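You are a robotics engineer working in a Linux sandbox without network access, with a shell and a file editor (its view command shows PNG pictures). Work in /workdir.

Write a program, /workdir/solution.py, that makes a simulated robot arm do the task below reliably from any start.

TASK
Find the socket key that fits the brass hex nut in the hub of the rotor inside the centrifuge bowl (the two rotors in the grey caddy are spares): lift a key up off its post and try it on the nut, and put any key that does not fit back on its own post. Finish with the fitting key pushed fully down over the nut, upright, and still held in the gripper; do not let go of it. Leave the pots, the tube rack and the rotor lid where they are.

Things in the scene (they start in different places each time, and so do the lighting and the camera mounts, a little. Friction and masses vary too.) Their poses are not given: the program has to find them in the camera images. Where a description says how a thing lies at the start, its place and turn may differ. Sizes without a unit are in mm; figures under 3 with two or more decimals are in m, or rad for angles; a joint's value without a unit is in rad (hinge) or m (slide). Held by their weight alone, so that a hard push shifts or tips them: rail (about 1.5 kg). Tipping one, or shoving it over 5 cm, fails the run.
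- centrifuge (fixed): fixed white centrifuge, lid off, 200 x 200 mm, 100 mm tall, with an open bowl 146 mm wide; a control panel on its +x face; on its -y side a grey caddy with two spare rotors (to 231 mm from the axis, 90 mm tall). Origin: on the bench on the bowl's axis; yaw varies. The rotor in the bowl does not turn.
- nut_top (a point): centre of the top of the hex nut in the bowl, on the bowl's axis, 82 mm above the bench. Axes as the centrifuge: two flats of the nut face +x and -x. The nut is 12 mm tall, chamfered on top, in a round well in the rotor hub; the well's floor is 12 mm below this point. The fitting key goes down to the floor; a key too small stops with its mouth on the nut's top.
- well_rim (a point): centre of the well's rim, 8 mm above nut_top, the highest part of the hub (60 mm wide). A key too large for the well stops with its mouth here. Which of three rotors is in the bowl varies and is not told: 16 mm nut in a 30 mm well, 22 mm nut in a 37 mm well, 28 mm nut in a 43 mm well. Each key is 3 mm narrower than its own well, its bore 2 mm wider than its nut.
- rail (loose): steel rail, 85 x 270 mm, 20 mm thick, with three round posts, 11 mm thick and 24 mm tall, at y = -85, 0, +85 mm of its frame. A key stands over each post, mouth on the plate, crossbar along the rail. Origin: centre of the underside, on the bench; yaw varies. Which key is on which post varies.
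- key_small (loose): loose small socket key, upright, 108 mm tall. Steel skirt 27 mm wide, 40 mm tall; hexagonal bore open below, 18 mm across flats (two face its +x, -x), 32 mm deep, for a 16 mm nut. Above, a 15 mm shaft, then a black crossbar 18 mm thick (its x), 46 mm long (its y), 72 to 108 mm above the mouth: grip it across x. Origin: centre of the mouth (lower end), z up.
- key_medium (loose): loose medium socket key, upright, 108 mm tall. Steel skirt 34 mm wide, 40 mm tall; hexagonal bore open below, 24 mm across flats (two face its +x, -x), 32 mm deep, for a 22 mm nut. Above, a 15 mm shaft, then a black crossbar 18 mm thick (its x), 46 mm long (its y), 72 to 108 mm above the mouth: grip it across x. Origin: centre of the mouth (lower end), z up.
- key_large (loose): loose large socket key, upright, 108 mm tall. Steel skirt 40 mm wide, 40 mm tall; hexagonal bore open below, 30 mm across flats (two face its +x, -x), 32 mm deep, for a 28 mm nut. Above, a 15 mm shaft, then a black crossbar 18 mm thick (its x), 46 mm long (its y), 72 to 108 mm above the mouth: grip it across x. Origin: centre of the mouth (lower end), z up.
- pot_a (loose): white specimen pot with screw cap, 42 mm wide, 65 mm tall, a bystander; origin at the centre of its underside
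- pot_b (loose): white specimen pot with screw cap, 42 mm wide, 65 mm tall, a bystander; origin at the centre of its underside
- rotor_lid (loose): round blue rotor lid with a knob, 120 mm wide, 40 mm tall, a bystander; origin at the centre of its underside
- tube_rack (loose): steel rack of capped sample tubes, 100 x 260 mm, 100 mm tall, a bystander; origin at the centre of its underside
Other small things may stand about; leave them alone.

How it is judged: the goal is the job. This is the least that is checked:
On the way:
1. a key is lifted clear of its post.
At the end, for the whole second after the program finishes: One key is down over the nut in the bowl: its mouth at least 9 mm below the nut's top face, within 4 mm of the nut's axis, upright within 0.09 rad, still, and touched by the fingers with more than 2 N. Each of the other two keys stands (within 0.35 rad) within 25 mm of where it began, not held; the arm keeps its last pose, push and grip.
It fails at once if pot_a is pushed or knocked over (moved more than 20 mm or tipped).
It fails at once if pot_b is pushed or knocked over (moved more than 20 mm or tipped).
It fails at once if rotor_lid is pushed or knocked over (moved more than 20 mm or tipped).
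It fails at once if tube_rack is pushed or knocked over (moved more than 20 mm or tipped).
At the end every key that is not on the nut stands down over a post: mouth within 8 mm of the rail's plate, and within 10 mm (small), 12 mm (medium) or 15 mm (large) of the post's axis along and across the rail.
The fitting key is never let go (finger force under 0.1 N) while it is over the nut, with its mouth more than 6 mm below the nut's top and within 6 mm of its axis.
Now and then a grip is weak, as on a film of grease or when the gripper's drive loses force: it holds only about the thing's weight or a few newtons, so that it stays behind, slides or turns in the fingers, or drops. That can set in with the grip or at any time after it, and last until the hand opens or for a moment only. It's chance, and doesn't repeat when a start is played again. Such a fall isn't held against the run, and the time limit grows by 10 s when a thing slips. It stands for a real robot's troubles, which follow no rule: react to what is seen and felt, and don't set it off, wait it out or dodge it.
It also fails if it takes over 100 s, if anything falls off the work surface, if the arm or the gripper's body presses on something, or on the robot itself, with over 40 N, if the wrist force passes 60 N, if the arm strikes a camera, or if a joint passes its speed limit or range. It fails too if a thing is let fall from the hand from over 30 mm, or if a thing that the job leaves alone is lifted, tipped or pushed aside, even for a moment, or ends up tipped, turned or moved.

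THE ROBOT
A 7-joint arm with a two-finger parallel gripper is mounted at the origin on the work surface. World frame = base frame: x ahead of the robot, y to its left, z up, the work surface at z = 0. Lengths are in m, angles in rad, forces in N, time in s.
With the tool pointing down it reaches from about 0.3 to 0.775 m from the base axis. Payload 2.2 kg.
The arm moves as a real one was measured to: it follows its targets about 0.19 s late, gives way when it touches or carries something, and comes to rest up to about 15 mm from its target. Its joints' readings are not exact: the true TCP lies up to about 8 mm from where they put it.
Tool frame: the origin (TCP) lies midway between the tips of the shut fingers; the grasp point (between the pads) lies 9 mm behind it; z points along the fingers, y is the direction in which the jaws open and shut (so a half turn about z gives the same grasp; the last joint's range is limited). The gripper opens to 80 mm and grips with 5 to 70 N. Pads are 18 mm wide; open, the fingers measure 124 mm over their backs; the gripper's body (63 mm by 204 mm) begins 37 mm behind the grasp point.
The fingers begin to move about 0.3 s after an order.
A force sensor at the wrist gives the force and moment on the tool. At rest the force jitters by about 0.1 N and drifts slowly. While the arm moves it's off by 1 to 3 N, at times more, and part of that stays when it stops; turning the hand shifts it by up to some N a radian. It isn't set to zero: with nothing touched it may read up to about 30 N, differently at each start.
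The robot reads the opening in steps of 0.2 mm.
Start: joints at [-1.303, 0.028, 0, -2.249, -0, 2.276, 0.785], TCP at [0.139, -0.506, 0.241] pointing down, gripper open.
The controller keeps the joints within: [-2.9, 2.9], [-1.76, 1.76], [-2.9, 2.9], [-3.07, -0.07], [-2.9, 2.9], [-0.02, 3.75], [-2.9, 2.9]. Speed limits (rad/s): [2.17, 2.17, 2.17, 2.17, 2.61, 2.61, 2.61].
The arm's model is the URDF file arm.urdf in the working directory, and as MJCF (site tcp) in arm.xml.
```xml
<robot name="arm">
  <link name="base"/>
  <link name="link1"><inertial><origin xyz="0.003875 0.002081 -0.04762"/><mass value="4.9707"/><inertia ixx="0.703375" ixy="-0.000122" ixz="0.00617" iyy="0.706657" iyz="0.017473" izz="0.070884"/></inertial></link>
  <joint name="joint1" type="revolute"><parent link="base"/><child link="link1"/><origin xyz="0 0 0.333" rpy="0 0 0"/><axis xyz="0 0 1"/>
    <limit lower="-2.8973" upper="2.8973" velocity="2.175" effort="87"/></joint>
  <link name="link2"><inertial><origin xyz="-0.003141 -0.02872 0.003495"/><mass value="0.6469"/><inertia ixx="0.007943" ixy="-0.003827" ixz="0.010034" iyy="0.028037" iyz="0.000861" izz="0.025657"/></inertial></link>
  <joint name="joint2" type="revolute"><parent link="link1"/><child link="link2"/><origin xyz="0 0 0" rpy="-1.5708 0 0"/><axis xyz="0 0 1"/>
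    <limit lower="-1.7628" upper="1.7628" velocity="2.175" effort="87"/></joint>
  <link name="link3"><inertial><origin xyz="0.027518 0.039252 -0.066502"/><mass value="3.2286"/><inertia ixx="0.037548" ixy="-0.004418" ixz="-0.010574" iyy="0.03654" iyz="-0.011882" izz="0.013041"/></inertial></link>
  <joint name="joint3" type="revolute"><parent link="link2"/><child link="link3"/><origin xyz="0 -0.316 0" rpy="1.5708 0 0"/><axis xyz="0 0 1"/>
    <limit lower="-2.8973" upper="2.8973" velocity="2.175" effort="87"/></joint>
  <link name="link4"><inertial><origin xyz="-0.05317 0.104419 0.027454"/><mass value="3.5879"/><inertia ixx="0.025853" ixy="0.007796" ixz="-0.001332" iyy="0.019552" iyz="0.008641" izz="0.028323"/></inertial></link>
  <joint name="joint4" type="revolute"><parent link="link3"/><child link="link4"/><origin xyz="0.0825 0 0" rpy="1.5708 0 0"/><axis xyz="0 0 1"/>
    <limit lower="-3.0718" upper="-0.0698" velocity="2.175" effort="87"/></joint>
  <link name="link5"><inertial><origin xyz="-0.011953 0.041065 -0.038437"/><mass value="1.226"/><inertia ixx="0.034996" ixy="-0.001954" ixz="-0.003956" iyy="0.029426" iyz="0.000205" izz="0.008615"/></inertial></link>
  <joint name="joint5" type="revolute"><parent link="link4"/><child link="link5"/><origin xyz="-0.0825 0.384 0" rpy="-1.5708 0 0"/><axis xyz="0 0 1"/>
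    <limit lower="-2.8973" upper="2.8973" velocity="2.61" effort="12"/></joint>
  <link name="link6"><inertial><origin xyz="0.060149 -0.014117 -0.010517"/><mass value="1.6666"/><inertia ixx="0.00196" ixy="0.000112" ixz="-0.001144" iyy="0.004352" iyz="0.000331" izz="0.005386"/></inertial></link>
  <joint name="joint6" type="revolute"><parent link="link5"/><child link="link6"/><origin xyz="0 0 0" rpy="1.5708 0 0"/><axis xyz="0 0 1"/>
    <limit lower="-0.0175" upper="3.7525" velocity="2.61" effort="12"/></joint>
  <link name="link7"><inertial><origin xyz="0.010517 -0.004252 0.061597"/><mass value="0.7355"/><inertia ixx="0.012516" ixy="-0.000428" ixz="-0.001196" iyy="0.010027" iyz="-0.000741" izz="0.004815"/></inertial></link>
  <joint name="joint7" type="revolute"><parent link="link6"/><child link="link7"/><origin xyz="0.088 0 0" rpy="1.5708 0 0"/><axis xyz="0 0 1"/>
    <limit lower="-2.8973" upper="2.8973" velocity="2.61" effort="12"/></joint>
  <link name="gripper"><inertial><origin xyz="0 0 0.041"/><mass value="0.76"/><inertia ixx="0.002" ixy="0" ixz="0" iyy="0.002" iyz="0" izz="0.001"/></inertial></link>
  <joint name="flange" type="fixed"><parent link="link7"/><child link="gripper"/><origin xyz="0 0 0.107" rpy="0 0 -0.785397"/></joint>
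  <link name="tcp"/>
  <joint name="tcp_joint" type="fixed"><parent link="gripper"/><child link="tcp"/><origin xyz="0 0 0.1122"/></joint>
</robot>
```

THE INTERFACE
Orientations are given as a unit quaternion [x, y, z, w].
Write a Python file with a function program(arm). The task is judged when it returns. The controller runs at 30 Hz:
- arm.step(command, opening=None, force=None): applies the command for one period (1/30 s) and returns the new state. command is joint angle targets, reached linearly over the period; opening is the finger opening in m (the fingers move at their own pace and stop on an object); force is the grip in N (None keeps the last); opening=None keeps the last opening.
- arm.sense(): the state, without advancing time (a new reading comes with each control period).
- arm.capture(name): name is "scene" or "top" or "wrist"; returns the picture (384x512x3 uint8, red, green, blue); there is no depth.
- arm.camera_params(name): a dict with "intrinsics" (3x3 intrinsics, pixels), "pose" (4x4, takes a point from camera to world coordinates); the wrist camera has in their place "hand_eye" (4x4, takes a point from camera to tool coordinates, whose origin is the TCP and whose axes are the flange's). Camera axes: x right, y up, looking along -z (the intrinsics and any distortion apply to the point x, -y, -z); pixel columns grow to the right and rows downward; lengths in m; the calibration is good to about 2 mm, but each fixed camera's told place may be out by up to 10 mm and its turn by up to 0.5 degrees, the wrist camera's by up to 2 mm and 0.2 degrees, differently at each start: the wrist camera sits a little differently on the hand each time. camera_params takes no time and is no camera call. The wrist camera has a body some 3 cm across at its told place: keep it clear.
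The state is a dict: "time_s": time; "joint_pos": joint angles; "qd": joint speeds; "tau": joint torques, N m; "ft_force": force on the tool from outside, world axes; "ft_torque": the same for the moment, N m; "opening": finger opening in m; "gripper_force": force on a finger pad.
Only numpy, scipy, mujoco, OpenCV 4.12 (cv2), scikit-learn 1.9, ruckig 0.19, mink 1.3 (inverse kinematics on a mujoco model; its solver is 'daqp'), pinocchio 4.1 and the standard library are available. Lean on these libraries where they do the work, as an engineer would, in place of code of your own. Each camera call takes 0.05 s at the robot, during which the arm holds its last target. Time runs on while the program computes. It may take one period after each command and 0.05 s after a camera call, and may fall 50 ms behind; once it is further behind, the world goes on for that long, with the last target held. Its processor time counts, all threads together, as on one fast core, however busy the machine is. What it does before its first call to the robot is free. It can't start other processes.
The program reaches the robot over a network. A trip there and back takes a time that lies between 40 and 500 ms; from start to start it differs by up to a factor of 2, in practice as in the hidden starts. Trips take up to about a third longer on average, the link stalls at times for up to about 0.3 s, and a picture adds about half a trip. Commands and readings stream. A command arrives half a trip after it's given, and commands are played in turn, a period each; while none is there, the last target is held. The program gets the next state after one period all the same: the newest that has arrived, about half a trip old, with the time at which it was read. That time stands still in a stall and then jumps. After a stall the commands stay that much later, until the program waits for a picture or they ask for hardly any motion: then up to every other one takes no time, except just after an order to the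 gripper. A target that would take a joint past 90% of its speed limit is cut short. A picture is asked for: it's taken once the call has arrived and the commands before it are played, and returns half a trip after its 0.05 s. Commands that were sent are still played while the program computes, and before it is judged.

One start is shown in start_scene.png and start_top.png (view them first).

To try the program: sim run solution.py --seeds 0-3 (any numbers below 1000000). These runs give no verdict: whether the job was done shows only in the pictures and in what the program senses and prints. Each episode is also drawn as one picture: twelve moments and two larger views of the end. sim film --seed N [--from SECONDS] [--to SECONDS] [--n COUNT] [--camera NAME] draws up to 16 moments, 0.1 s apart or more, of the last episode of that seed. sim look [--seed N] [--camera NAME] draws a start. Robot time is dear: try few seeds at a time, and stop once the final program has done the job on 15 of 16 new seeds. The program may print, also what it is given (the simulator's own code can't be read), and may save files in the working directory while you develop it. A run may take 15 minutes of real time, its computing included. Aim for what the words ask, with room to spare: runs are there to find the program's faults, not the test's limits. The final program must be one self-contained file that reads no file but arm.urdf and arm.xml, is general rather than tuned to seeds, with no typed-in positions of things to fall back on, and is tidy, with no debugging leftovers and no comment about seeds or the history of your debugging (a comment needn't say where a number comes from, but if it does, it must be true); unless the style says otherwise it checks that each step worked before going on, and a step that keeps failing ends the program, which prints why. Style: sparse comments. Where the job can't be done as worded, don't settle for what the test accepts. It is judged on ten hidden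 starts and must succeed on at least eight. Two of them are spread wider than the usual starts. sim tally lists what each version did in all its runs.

View /workdir/start_scene.png

View /workdir/start_top.png

```bash
cd /workdir; ls -la; cat arm.xml; sim --help; nproc
```

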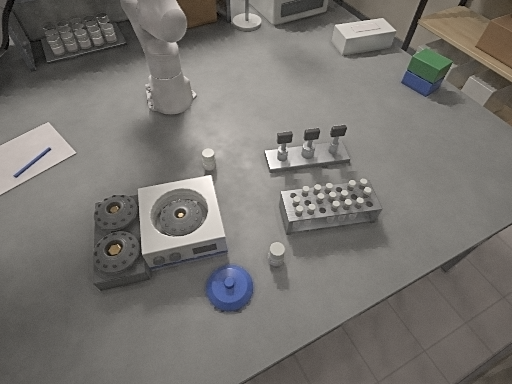

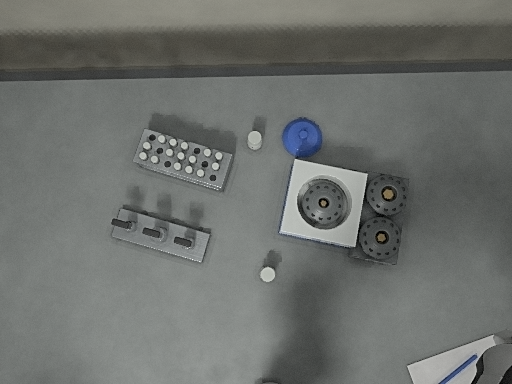

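```text
total 524
drwxr-xr-x  3 agent agent   4096 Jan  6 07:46 .
drwxr-xr-x 23 root  root    4096 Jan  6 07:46 ..
-rw-r--r--  1 agent agent   3571 Jan  1  1970 arm.urdf
-rw-r--r--  1 agent agent   2540 Jan  1  1970 arm.xml
drwxr-xr-x  2 agent agent   4096 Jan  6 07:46 pics
-rw-r--r--  1 agent agent 266560 Jan  1  1970 start_scene.png
-rw-r--r--  1 agent agent 242195 Jan  1  1970 start_top.png
<mujoco model="arm">
  <compiler angle="radian" eulerseq="XYZ"/>
  <worldbody>
    <body name="link1" pos="0 0 0.333" euler="0 0 0">
      <joint name="joint1" axis="0 0 1" range="-2.8973 2.8973" armature="0.175"/>
      <inertial pos="0.003875 0.002081 -0.04762" mass="4.9707" fullinertia="0.703375 0.706657 0.070884 -0.000122 0.00617 0.017473"/>
      <body name="link2" pos="0 0 0" euler="-1.5708 0 0">
        <joint name="joint2" axis="0 0 1" range="-1.7628 1.7628" armature="0.14"/>
        <inertial pos="-0.003141 -0.02872 0.003495" mass="0.6469" fullinertia="0.007943 0.028037 0.025657 -0.003827 0.010034 0.000861"/>
        <body name="link3" pos="0 -0.316 0" euler="1.5708 0 0">
          <joint name="joint3" axis="0 0 1" range="-2.8973 2.8973" armature="0.111"/>
          <inertial pos="0.027518 0.039252 -0.066502" mass="3.2286" fullinertia="0.037548 0.03654 0.013041 -0.004418 -0.010574 -0.011882"/>
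          <body name="link4" pos="0.0825 0 0" euler="1.5708 0 0">
            <joint name="joint4" axis="0 0 1" range="-3.0718 -0.0698" armature="0.136"/>
            <inertial pos="-0.05317 0.104419 0.027454" mass="3.5879" fullinertia="0.025853 0.019552 0.028323 0.007796 -0.001332 0.008641"/>
            <body name="link5" pos="-0.0825 0.384 0" euler="-1.5708 0 0">
              <joint name="joint5" axis="0 0 1" range="-2.8973 2.8973" armature="0.0451"/>
              <inertial pos="-0.011953 0.041065 -0.038437" mass="1.226" fullinertia="0.034996 0.029426 0.008615 -0.001954 -0.003956 0.000205"/>
              <body name="link6" pos="0 0 0" euler="1.5708 0 0">
                <joint name="joint6" axis="0 0 1" range="-0.0175 3.7525" armature="0.0313"/>
                <inertial pos="0.060149 -0.014117 -0.010517" mass="1.6666" fullinertia="0.00196 0.004352 0.005386 0.000112 -0.001144 0.000331"/>
                <body name="link7" pos="0.088 0 0" euler="1.5708 0 0">
                  <joint name="joint7" axis="0 0 1" range="-2.8973 2.8973" armature="0.0281"/>
                  <inertial pos="0.010517 -0.004252 0.061597" mass="0.7355" fullinertia="0.012516 0.010027 0.004815 -0.000428 -0.001196 -0.000741"/>
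                  <body name="gripper" pos="0 0 0.107" euler="0 0 -0.785397">
                    <inertial pos="0 0 0.041" mass="0.76" diaginertia="0.002 0.002 0.001"/>
                    <site name="tcp" pos="0 0 0.1122"/>
                  </body>
                </body>
              </body>
            </body>
          </body>
        </body>
      </body>
    </body>
  </worldbody>
</mujoco>usage: sim [-h] {run,look,film,tally} ...

positional arguments:
  {run,look,film,tally}

options:
  -h, --help            show this help message and exit
4
```

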